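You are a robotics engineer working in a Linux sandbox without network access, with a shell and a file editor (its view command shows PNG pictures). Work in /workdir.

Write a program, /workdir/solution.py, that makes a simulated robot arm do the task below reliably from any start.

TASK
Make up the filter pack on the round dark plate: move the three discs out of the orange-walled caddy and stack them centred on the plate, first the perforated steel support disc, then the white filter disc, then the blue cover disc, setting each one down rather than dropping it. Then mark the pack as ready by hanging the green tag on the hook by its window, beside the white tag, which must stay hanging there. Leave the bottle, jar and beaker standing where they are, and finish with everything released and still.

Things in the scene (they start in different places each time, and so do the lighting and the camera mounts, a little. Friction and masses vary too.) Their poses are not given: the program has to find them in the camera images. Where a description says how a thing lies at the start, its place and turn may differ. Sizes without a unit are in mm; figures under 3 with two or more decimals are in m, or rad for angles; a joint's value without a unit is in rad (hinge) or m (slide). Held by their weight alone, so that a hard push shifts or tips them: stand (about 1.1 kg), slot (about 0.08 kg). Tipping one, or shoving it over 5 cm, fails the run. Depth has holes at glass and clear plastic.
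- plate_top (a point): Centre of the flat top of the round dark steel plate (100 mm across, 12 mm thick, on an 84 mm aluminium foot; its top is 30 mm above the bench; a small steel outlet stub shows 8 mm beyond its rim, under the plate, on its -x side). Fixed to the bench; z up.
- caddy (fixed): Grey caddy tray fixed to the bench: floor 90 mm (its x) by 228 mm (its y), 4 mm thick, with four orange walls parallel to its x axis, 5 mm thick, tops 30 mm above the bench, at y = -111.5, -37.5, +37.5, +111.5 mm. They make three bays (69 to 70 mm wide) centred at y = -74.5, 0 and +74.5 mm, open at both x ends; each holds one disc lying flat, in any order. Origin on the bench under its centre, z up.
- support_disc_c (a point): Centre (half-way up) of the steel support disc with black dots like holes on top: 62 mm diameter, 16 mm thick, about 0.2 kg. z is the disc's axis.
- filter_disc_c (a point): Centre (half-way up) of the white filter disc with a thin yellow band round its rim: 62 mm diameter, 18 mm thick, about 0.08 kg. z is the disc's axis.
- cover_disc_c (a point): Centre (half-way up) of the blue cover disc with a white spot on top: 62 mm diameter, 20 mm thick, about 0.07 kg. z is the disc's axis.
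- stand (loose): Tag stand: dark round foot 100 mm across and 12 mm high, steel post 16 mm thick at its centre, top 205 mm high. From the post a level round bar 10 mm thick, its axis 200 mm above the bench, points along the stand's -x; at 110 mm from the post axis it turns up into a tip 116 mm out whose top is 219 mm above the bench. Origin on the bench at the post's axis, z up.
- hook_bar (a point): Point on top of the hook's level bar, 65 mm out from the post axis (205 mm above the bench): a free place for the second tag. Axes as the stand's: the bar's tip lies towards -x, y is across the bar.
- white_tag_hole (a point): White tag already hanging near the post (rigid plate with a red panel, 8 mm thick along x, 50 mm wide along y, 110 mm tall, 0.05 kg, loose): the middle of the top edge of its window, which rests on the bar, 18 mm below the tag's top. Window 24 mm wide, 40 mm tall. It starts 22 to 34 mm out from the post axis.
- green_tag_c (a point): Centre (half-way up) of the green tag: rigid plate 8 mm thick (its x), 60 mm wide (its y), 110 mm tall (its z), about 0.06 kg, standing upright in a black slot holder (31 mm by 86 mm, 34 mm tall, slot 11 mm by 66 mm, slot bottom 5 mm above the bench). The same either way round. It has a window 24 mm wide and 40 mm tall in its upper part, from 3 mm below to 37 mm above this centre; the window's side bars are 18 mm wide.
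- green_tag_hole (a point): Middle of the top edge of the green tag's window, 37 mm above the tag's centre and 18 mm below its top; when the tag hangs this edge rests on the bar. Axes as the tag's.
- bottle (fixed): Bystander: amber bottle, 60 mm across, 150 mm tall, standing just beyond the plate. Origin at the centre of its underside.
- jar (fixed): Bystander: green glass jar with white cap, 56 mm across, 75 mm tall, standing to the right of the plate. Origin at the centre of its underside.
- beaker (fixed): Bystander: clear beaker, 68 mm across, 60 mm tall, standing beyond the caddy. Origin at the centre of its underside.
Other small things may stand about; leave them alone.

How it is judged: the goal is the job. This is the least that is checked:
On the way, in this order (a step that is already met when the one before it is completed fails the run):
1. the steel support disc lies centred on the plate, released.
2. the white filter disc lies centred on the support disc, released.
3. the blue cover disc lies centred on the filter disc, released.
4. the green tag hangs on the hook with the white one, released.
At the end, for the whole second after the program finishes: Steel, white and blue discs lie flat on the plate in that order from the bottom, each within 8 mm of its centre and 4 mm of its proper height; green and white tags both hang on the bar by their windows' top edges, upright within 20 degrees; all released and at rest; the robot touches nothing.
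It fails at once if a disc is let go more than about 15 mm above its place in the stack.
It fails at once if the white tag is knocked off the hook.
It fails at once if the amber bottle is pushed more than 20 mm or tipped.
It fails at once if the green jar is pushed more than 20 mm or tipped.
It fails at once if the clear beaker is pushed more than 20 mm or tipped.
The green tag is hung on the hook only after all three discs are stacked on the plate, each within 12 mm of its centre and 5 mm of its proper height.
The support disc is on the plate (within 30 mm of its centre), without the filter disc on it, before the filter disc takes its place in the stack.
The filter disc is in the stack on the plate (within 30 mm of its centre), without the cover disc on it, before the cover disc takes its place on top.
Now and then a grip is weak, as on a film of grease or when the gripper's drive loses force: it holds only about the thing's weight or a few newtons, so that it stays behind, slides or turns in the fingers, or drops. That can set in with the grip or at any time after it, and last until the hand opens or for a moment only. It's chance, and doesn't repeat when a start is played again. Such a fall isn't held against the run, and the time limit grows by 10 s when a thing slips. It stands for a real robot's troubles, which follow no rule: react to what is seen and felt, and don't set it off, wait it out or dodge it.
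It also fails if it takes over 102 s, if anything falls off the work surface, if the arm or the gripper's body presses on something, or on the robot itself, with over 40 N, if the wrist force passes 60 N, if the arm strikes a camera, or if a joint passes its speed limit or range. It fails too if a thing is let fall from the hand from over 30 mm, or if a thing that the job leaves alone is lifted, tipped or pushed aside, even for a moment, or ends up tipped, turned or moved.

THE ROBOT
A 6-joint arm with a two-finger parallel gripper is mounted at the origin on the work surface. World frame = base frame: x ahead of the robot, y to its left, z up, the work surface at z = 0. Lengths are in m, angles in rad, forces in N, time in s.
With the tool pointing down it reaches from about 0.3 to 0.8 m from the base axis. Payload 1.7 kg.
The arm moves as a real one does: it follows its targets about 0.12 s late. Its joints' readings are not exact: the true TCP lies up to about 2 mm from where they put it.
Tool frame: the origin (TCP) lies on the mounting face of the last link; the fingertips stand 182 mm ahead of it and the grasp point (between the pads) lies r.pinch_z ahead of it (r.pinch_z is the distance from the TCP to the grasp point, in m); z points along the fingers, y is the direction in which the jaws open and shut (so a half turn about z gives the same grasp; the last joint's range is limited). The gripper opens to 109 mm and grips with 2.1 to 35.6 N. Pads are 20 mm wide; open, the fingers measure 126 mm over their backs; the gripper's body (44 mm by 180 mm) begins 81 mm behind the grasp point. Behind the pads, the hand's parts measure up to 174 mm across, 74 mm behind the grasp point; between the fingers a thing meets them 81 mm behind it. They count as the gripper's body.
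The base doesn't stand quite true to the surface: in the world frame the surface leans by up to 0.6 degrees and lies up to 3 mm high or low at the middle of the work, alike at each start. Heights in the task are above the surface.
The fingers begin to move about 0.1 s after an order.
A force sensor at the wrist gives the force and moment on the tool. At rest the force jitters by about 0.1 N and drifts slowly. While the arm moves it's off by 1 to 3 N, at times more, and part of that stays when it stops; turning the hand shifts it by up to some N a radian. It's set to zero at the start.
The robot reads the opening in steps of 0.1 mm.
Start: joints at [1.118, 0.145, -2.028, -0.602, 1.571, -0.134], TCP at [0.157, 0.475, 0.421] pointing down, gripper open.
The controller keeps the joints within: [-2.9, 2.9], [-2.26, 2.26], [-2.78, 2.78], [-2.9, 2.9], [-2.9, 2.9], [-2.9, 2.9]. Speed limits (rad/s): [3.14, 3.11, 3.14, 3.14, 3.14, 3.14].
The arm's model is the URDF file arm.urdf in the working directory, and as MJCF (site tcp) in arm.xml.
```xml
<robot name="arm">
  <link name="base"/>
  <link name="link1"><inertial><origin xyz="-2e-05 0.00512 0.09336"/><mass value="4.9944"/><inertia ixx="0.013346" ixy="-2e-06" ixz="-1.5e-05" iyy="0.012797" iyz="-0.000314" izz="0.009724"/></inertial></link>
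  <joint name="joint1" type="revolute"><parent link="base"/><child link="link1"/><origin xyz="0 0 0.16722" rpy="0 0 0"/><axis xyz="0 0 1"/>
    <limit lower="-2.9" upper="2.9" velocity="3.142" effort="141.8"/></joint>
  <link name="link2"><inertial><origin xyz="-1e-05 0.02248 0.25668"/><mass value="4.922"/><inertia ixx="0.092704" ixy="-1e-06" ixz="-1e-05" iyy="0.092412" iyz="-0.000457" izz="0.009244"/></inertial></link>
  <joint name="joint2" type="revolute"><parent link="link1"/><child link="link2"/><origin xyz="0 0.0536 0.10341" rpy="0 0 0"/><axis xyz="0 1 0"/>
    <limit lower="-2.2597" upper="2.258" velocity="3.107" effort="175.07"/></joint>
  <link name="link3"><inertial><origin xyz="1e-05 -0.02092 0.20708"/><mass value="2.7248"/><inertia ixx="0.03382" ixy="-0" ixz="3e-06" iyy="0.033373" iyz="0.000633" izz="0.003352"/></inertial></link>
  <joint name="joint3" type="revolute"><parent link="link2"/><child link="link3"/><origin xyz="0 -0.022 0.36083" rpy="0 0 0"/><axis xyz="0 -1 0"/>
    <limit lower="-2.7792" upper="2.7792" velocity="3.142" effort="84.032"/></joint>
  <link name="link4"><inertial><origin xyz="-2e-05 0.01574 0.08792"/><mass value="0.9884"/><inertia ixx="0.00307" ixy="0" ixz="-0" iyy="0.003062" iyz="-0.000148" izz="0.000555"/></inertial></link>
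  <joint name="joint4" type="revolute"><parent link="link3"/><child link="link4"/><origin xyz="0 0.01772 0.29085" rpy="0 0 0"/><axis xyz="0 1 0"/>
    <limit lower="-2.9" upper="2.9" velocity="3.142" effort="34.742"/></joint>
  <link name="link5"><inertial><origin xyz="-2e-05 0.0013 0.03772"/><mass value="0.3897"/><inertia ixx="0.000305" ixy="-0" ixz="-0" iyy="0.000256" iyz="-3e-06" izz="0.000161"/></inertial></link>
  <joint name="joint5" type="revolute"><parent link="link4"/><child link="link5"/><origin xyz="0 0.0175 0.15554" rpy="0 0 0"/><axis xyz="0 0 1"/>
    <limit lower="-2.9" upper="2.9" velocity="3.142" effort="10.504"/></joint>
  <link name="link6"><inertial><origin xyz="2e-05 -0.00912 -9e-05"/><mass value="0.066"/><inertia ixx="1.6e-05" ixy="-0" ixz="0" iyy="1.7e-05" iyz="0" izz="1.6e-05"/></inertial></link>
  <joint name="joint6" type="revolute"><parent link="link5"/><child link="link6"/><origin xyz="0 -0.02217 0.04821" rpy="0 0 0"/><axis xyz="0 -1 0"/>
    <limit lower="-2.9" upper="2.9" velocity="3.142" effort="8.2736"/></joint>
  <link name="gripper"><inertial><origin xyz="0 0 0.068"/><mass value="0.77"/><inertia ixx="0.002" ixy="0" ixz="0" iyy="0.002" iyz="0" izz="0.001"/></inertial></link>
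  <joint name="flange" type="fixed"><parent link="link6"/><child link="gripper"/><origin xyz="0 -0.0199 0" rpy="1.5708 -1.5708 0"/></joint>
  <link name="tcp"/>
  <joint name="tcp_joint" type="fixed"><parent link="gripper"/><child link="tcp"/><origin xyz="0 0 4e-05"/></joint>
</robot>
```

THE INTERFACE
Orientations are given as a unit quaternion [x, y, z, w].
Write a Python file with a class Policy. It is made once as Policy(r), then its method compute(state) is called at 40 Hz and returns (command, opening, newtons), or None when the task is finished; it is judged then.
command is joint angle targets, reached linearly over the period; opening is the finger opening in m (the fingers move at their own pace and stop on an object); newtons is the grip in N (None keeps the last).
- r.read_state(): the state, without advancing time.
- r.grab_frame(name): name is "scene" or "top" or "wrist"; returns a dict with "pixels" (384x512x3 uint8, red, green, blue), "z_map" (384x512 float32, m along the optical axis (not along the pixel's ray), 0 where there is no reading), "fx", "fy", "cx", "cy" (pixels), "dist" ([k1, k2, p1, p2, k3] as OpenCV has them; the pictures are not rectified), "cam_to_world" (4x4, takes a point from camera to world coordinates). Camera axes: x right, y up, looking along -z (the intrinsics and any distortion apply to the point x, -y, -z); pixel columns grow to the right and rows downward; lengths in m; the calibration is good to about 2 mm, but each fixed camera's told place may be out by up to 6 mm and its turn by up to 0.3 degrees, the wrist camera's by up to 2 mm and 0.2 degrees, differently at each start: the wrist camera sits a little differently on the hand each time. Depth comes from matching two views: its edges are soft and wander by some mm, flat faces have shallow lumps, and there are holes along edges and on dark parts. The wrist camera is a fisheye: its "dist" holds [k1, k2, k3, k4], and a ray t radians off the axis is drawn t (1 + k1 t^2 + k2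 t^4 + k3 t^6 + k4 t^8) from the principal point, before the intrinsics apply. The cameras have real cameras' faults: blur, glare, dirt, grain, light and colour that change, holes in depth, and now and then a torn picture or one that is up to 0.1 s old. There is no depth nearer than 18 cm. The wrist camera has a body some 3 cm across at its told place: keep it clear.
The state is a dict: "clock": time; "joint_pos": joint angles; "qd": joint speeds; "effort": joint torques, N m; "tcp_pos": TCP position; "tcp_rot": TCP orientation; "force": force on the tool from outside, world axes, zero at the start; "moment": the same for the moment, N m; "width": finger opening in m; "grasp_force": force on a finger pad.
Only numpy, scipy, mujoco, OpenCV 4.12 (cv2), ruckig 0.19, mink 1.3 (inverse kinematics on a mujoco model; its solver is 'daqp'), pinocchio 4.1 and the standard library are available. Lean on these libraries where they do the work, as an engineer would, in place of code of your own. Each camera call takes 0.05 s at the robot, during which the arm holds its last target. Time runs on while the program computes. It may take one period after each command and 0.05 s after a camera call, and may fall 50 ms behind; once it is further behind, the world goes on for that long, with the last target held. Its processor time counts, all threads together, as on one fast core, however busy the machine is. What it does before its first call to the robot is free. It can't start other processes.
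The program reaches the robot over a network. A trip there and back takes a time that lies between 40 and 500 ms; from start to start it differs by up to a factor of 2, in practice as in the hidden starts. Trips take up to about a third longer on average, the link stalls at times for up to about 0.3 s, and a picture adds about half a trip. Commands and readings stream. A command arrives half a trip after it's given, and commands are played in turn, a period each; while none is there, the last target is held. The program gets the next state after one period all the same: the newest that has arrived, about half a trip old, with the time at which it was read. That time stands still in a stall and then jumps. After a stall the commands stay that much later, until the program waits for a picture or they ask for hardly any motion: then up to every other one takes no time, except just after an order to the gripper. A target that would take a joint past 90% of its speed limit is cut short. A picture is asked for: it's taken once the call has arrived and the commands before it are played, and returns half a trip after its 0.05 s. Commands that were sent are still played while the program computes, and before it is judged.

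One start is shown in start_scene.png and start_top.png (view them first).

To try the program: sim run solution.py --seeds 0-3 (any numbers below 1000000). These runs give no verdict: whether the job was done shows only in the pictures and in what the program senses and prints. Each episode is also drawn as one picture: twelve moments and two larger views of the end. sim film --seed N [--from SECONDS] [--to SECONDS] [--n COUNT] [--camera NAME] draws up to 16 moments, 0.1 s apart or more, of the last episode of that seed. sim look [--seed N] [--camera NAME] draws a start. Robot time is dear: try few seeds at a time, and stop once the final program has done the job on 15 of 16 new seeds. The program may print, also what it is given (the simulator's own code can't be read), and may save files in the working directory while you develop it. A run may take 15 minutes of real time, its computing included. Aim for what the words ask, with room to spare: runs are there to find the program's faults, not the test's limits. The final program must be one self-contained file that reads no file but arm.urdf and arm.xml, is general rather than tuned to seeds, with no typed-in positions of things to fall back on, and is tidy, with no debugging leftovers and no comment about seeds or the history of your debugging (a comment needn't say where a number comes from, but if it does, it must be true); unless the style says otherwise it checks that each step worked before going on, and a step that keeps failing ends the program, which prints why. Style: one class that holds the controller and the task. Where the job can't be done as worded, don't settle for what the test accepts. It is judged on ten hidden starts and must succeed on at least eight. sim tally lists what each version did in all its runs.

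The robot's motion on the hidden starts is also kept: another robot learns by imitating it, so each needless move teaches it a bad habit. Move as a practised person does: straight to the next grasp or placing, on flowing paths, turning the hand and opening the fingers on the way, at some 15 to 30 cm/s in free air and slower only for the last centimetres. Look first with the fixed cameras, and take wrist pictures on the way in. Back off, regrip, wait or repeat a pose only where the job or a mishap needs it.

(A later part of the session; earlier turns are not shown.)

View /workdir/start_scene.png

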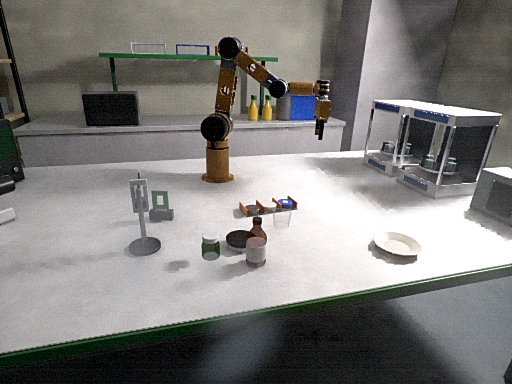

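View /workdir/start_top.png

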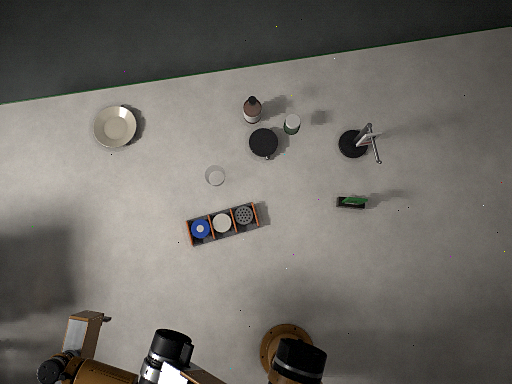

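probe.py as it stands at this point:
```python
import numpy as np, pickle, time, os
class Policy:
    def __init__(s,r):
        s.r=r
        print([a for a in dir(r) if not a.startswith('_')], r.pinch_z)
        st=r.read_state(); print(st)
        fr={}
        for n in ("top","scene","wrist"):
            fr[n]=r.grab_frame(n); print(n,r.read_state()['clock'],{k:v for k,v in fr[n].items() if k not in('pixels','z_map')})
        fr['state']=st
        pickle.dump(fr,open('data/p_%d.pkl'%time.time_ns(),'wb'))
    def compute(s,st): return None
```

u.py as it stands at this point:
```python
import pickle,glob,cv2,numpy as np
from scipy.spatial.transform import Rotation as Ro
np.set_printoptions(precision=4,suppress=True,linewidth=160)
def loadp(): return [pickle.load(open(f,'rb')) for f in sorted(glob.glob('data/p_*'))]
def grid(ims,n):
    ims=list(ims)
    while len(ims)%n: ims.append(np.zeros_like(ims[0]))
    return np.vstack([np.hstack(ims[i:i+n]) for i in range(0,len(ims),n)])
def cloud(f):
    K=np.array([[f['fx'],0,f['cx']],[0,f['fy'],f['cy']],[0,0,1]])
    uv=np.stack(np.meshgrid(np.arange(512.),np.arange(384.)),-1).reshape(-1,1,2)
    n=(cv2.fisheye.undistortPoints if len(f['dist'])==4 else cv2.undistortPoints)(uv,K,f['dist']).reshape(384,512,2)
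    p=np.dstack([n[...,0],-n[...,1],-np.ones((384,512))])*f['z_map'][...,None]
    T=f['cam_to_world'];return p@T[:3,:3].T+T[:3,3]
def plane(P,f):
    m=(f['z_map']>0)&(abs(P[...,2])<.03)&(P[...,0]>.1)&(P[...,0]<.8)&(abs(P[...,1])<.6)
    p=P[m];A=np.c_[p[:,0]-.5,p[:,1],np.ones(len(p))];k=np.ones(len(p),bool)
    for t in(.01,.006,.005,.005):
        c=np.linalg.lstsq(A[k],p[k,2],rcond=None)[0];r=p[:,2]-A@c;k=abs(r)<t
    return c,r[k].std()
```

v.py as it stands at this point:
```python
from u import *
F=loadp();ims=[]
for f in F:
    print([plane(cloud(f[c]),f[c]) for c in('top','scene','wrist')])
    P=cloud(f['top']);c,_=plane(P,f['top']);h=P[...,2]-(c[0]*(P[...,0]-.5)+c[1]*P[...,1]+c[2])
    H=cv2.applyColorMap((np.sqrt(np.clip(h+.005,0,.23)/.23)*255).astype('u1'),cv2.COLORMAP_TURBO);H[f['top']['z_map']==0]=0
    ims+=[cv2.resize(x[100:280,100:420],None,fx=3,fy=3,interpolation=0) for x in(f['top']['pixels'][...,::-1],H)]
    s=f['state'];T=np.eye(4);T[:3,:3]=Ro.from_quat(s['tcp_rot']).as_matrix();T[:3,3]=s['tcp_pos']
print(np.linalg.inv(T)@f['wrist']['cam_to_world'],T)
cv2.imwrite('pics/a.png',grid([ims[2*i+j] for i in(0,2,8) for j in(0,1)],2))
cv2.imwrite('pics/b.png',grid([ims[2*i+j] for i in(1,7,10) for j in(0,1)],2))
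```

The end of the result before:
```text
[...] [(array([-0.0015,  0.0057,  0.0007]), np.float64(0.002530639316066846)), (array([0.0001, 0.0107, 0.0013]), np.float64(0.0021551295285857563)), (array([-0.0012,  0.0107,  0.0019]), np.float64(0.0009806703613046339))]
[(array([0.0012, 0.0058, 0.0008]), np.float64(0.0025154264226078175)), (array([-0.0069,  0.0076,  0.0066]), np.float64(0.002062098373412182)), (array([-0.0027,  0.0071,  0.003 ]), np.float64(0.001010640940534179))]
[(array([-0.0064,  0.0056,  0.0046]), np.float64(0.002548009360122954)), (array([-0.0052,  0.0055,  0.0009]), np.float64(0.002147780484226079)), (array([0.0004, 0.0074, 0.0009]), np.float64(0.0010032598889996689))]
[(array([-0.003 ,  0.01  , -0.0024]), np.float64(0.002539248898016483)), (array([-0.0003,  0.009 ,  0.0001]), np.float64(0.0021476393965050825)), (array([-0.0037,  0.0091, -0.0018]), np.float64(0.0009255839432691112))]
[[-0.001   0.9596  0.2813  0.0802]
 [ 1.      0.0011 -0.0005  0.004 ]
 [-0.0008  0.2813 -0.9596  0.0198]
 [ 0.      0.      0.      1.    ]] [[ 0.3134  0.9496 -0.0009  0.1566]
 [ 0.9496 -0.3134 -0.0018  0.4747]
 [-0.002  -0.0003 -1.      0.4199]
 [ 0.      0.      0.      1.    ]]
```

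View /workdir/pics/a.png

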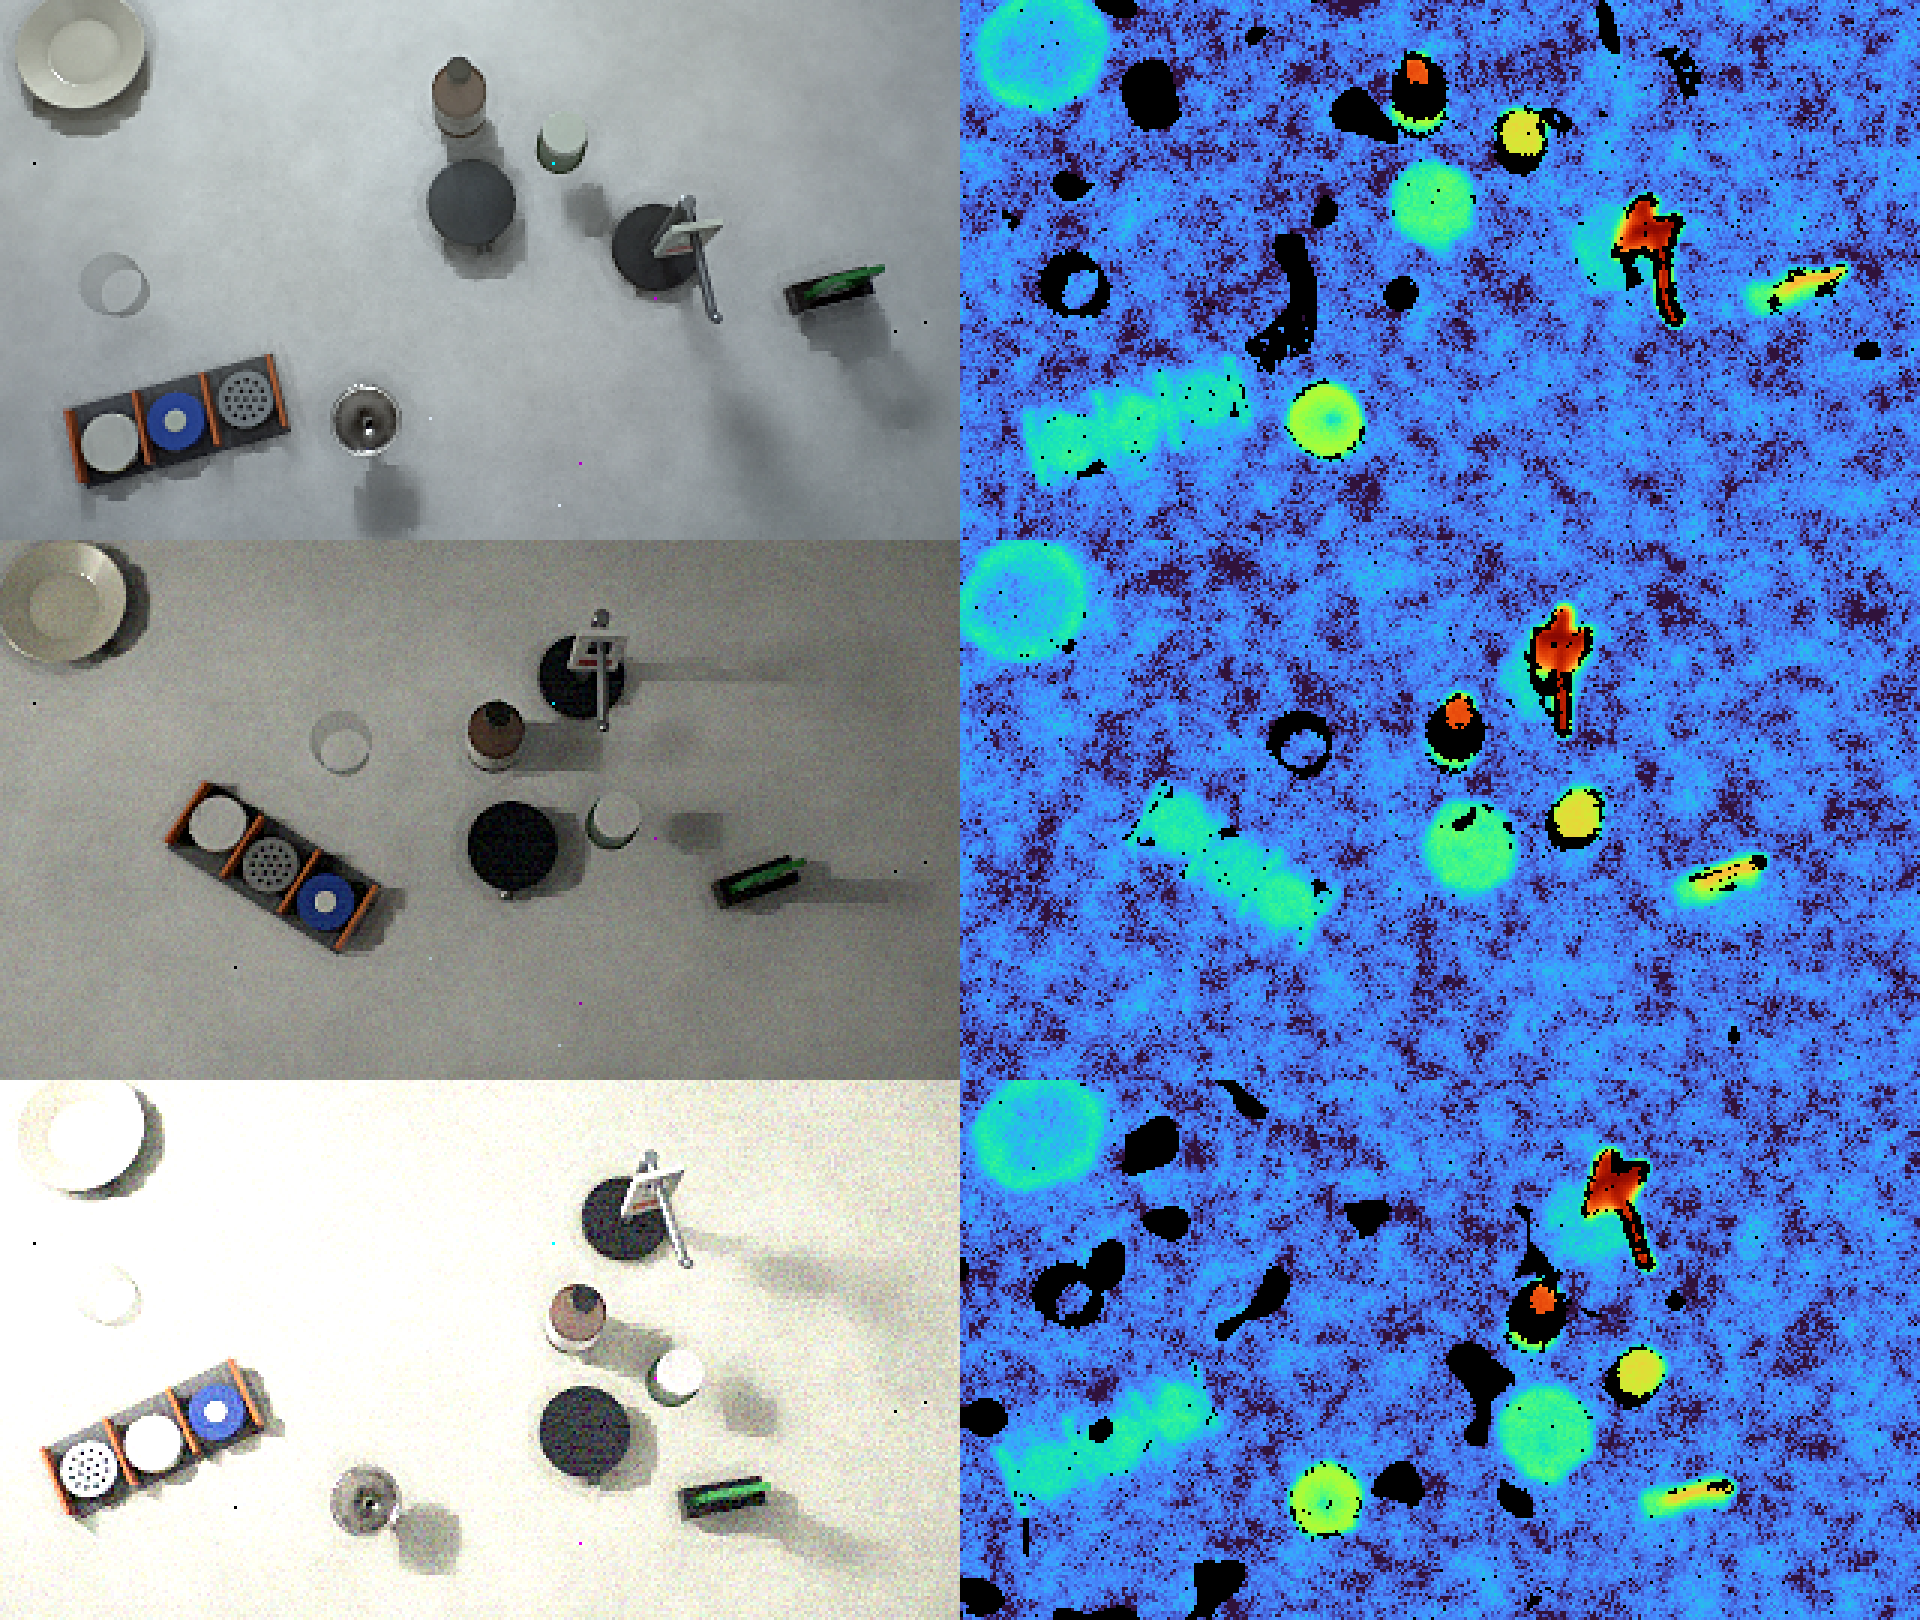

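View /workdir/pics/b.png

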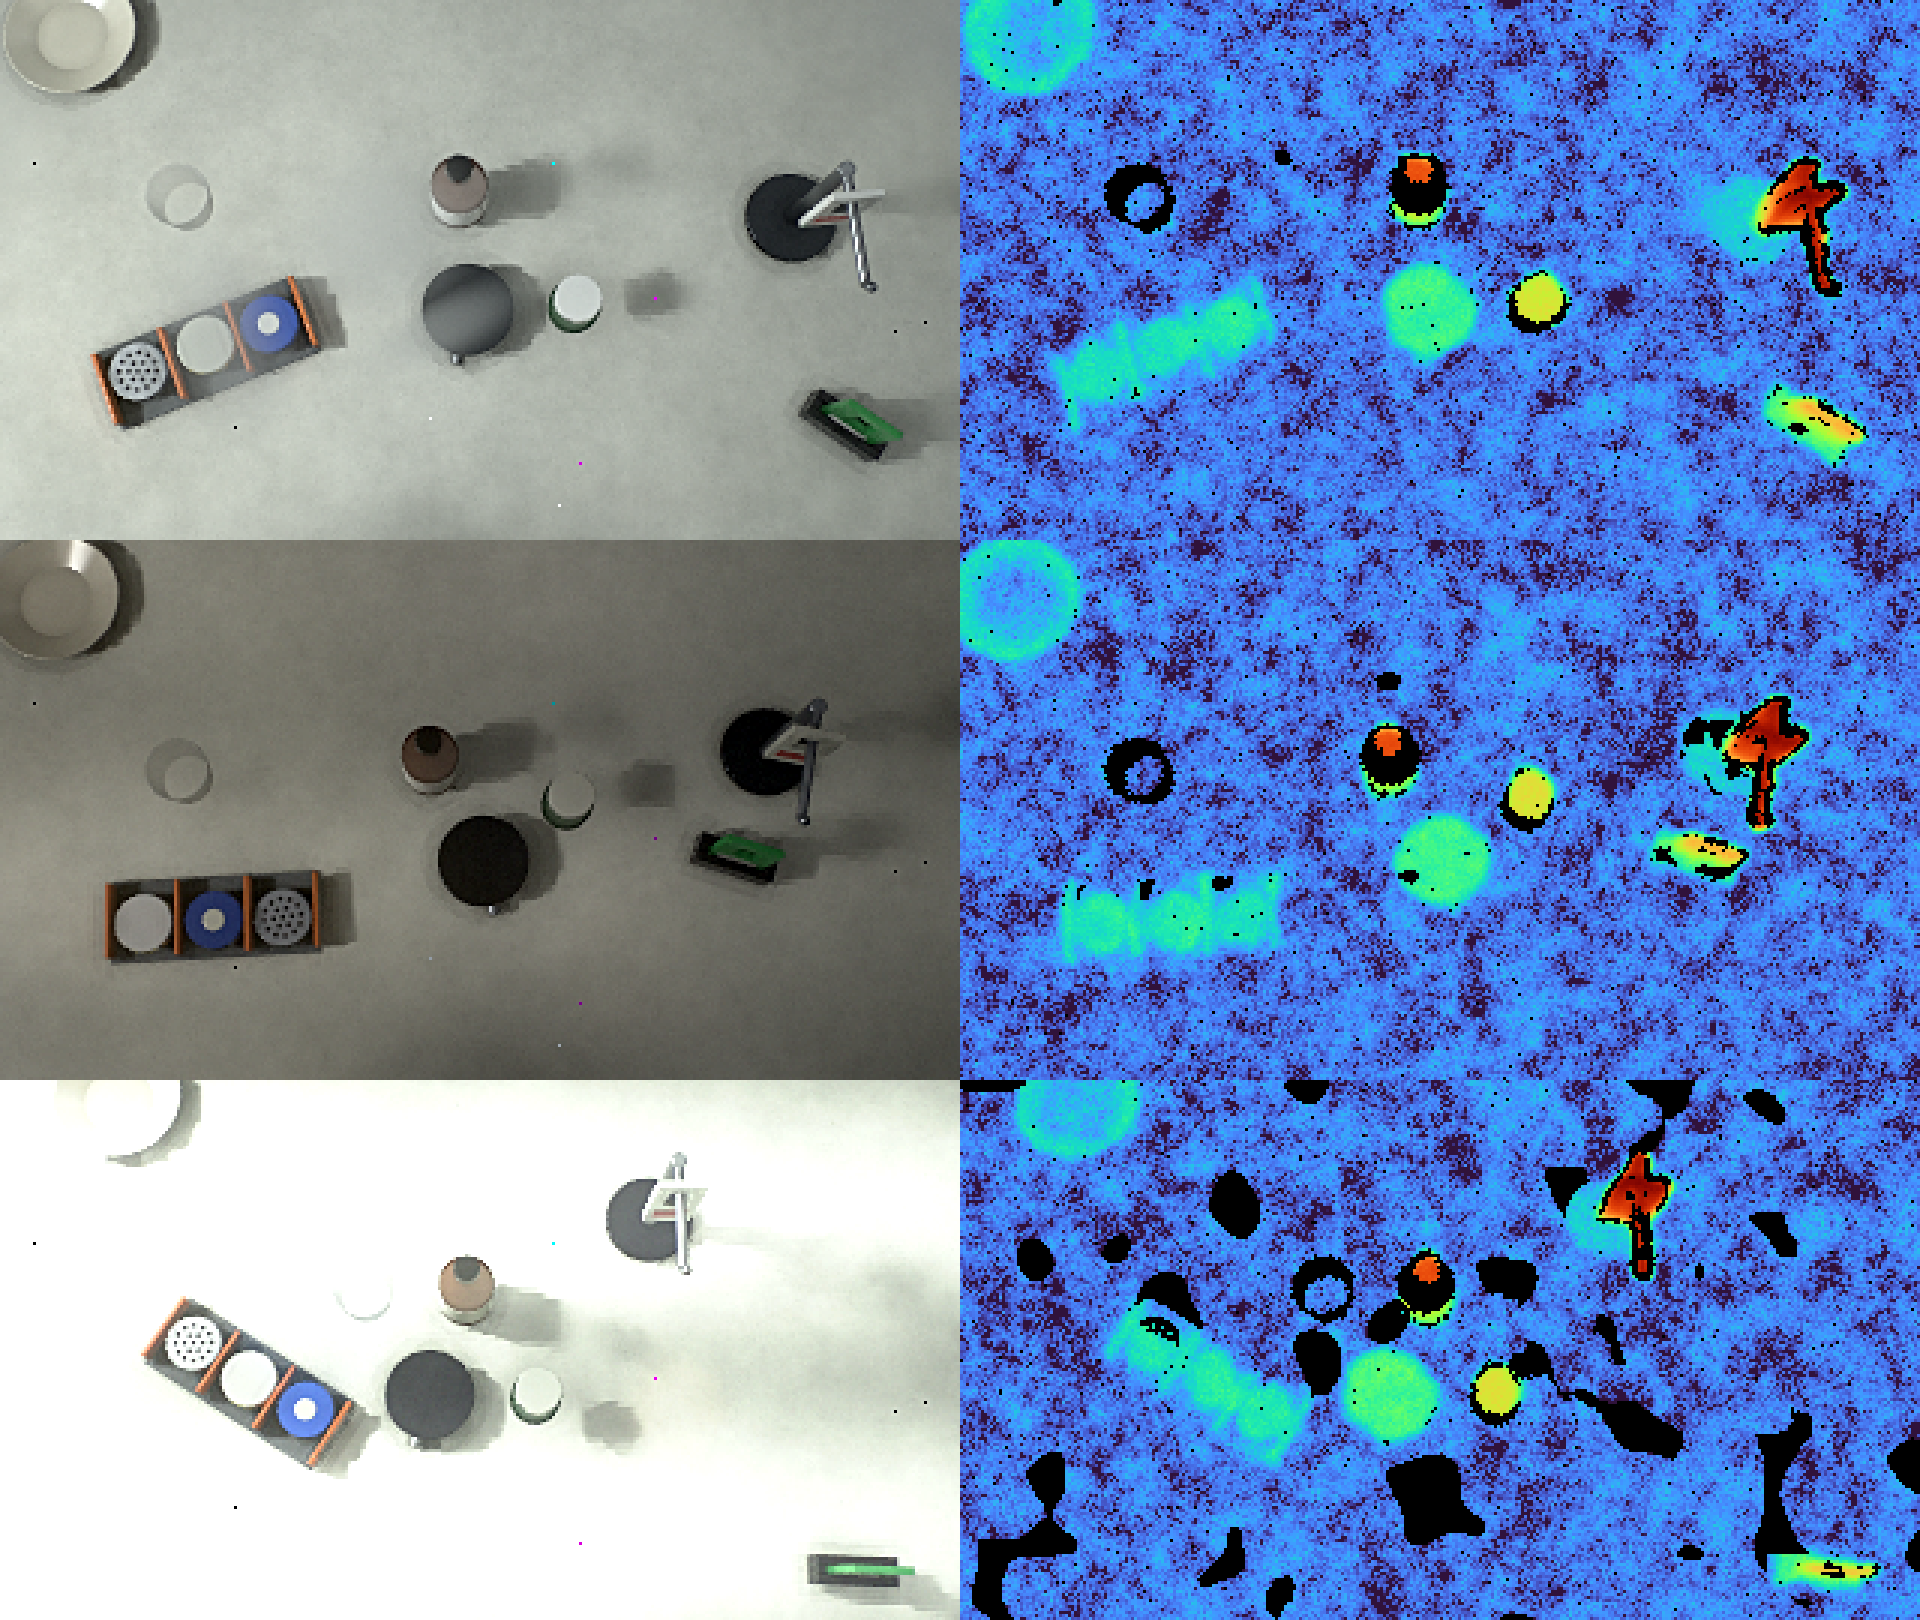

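```bash
cd /workdir; cat > probe.py <<'E'
import pickle, time
class Policy:
    def __init__(s,r):
        fr={n:r.grab_frame(n.rstrip('2')) for n in ("wrist","top","top2","scene","wrist2")}
        fr['state']=r.read_state()
        pickle.dump(fr,open('data/p_%d.pkl'%time.time_ns(),'wb'))
    def compute(s,st): return None
E
sim run probe.py --seeds 12-27 | grep -c ran; cat > v.py <<'E'
from u import *
F=loadp()[12:]
cv2.imwrite('pics/top.png',grid([f['top']['pixels'][:,:,::-1] for f in F],4))
for f in F:
    a,b=f['top']['z_map'],f['top2']['z_map'];a=a[100:300];b=b[100:300];m=(a>0)&(b>0)
    print(((a==0).mean()).round(3),((a==0)&(b==0)).mean().round(3),np.median(abs(a-b)[m]).round(4),[np.percentile(abs(f[c]['pixels'].astype(float)-f[c+'2']['pixels']).mean((1,2)),[10,50,100]).round(1) for c in('top','wrist')])
cv2.imwrite('pics/a.png',grid([cv2.resize(f['wrist']['pixels'][120:270,280:450,::-1],None,fx=3,fy=3,interpolation=0) for f in F[:12]],4))
E
python v.py
```

View /workdir/pics/top.png

View /workdir/pics/a.png

```text
16
0.019 0.01 0.0032 [array([ 6.8,  7.1, 11.1]), array([2. , 3. , 3.7])]
0.018 0.009 0.0032 [array([2.6, 2.7, 3.8]), array([1.1, 2.4, 4.1])]
0.027 0.013 0.0031 [array([ 5.7, 23.8, 46.7]), array([2.3, 3. , 5.5])]
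0.026 0.012 0.0032 [array([1.8, 1.9, 2.6]), array([0.8, 0.9, 3.1])]
0.02 0.011 0.0032 [array([ 7.3,  7.9, 10.2]), array([1. , 2.4, 6. ])]
0.022 0.01 0.0032 [array([1.3, 1.4, 1.9]), array([ 2.6,  9. , 17.8])]
0.1 0.021 0.0032 [array([1.1, 1.8, 2.8]), array([2.2, 3.7, 6.7])]
0.022 0.011 0.0031 [array([1.5, 2.5, 5.1]), array([ 1.8,  5.7, 14.7])]
0.021 0.011 0.0031 [array([1.4, 1.5, 2.1]), array([1. , 1.8, 3.7])]
0.019 0.008 0.0032 [array([ 9.9, 34.9, 73.1]), array([1.1, 1.2, 3.1])]
0.02 0.011 0.0032 [array([1.2, 1.3, 2. ]), array([1.4, 1.8, 4.8])]
0.021 0.013 0.0031 [array([ 6. , 23.9, 48.7]), array([1.3, 1.6, 4. ])]
0.022 0.012 0.0031 [array([1.3, 1.4, 2.2]), array([1. , 3. , 6.8])]
0.02 0.011 0.0032 [array([5.6, 6. , 9.4]), array([1.3, 2.6, 4.2])]
0.022 0.012 0.0032 [array([ 2. ,  5.8, 11.8]), array([0.7, 0.8, 3.9])]
0.019 0.011 0.0032 [array([1.2, 1.3, 2.3]), array([3.9, 5. , 6.5])]
```

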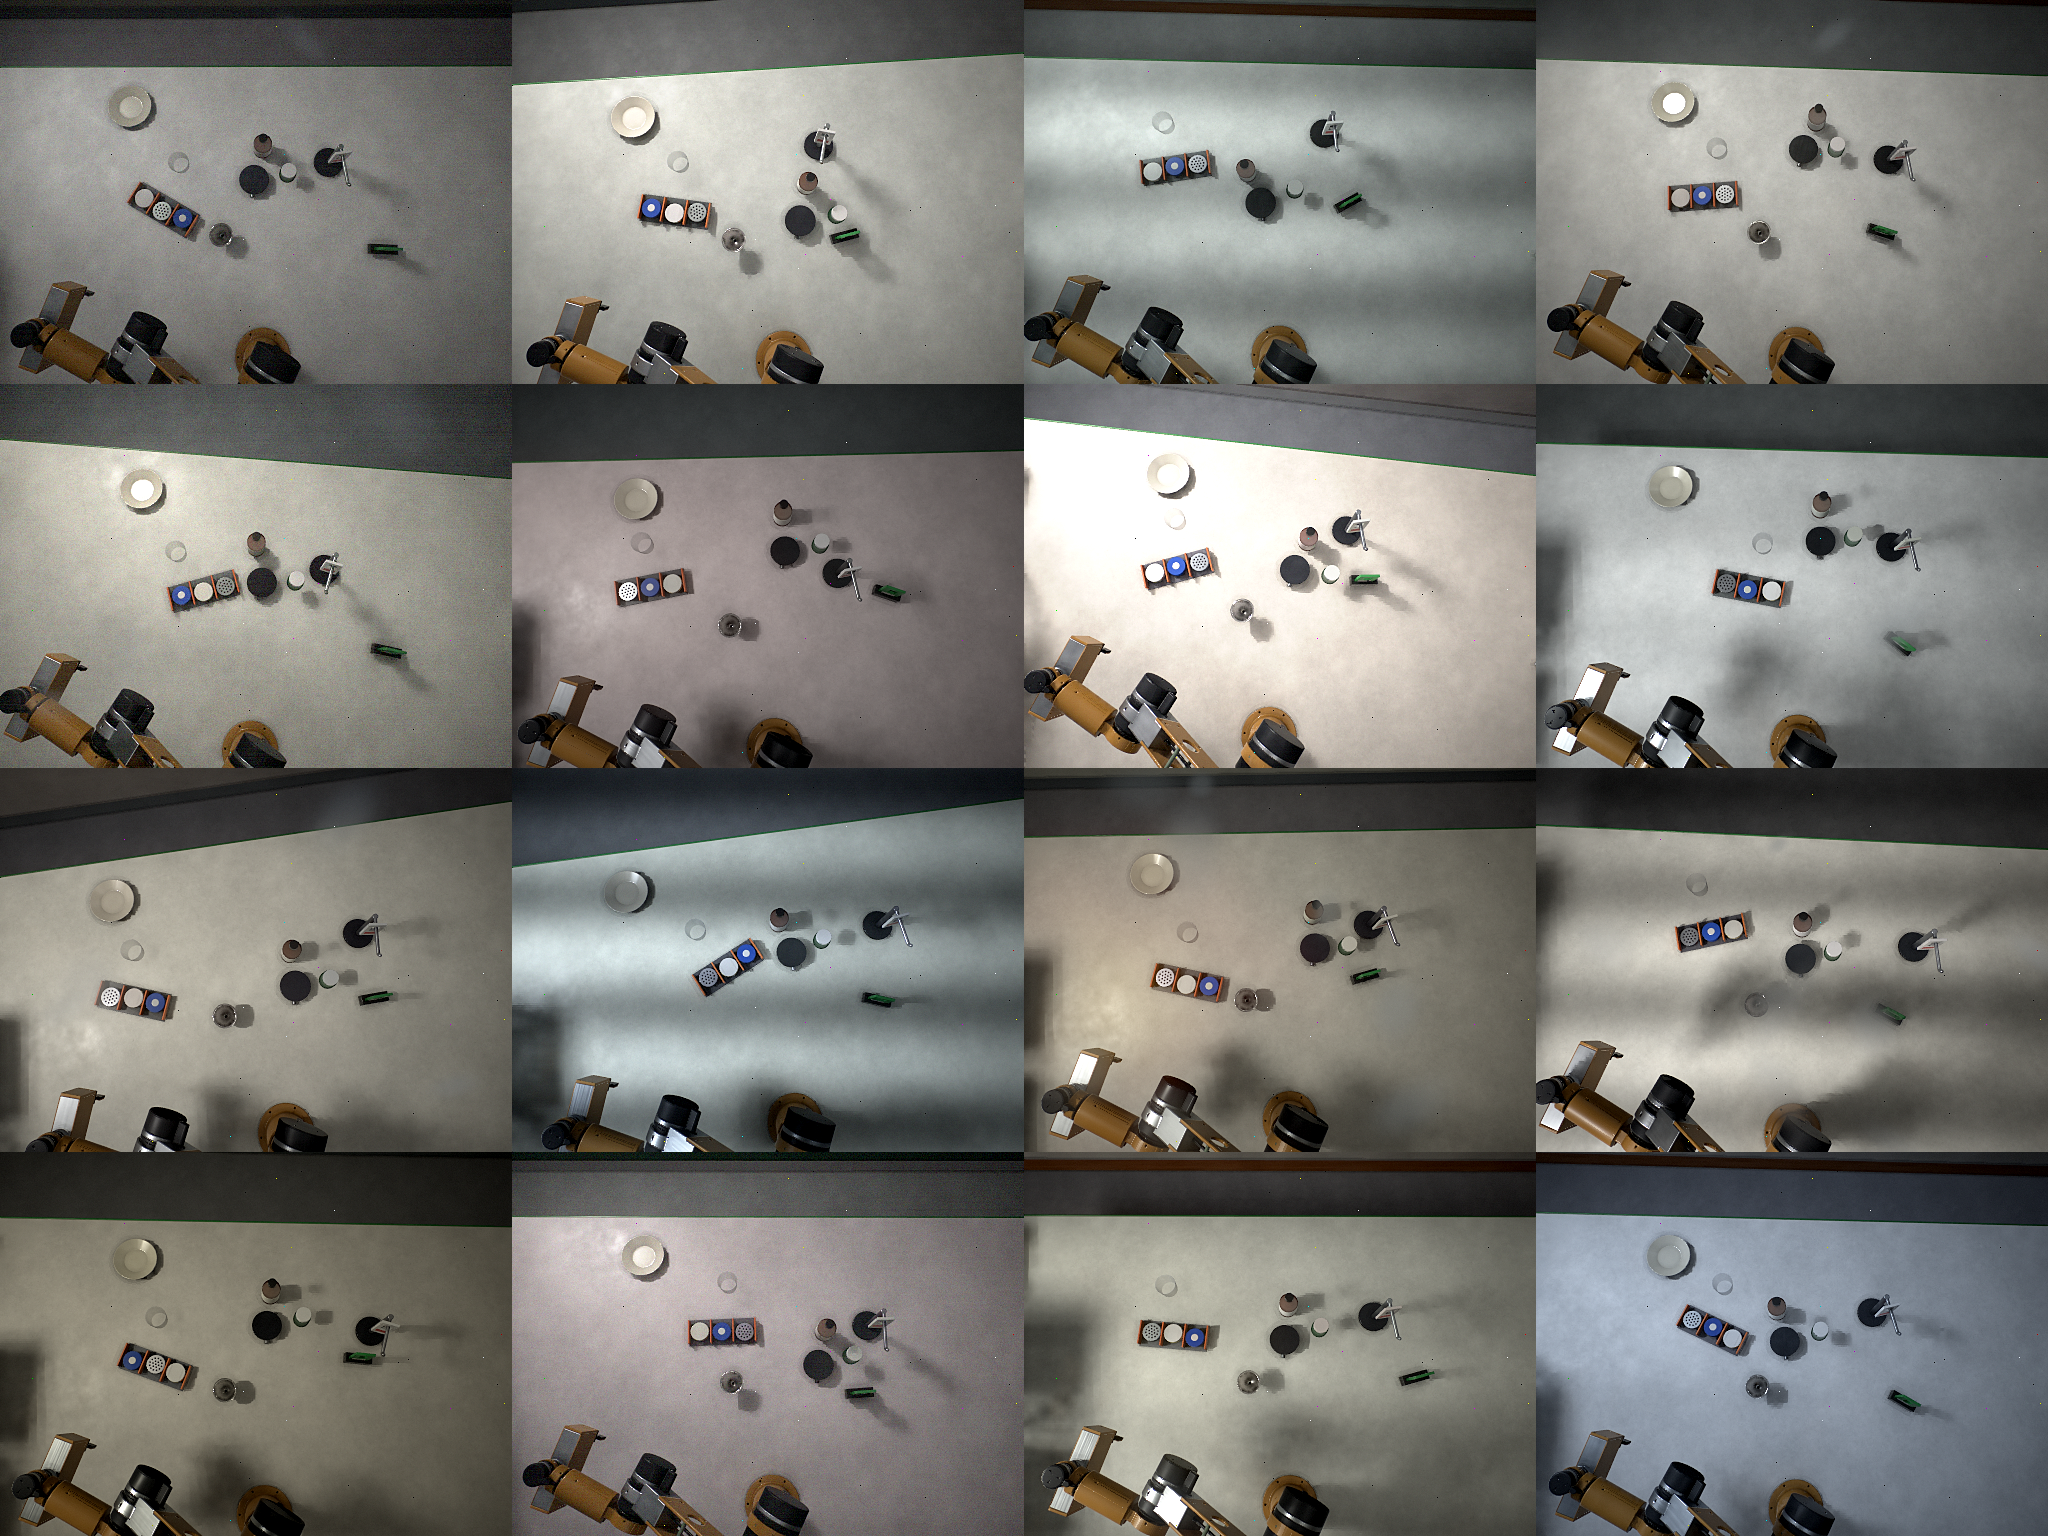

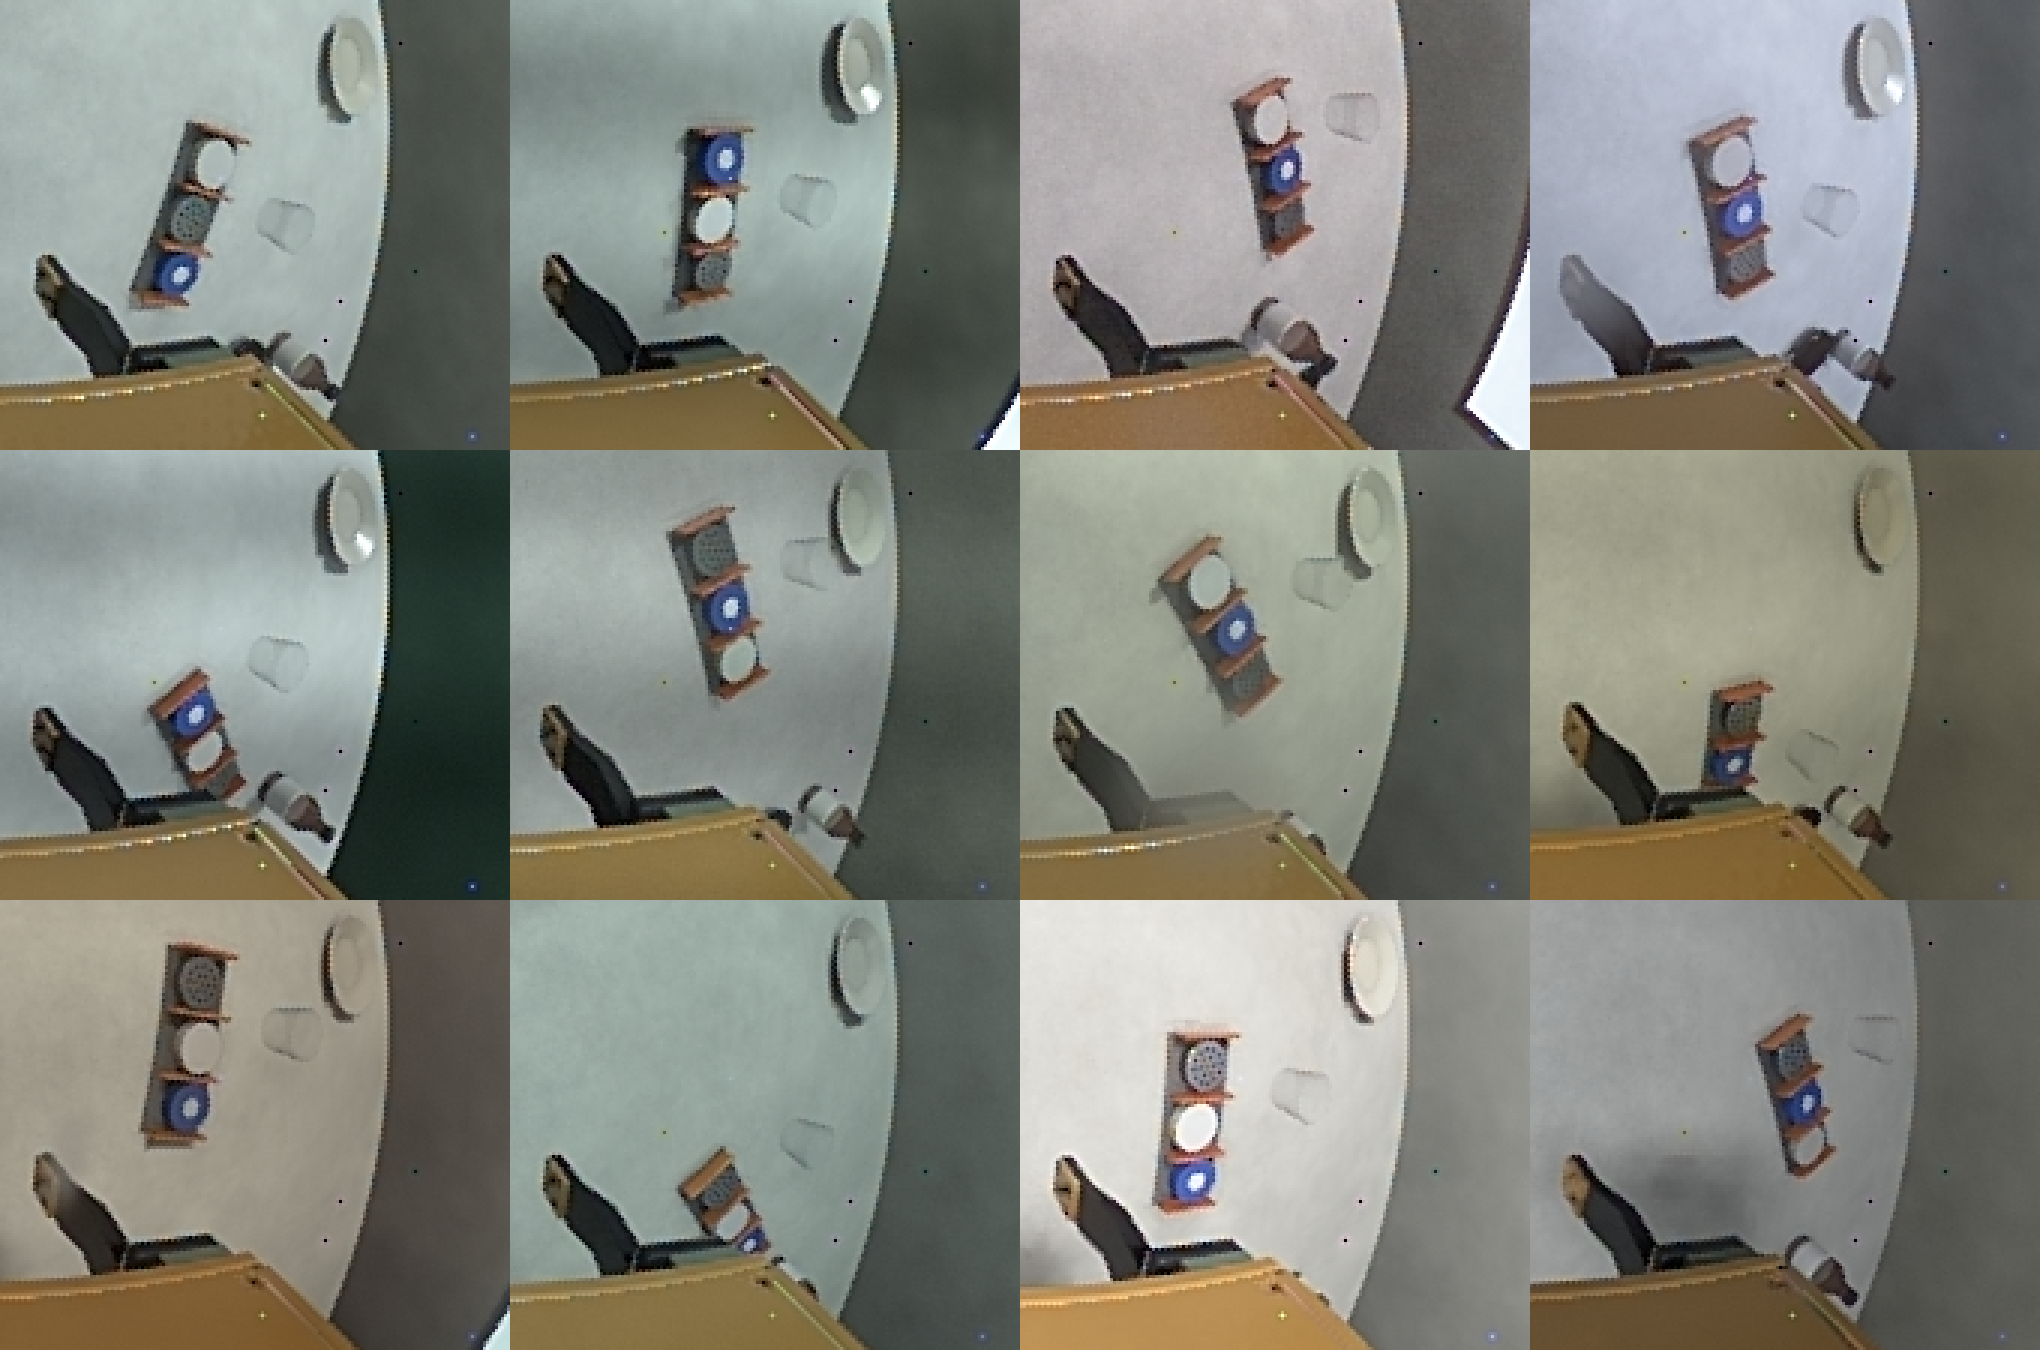

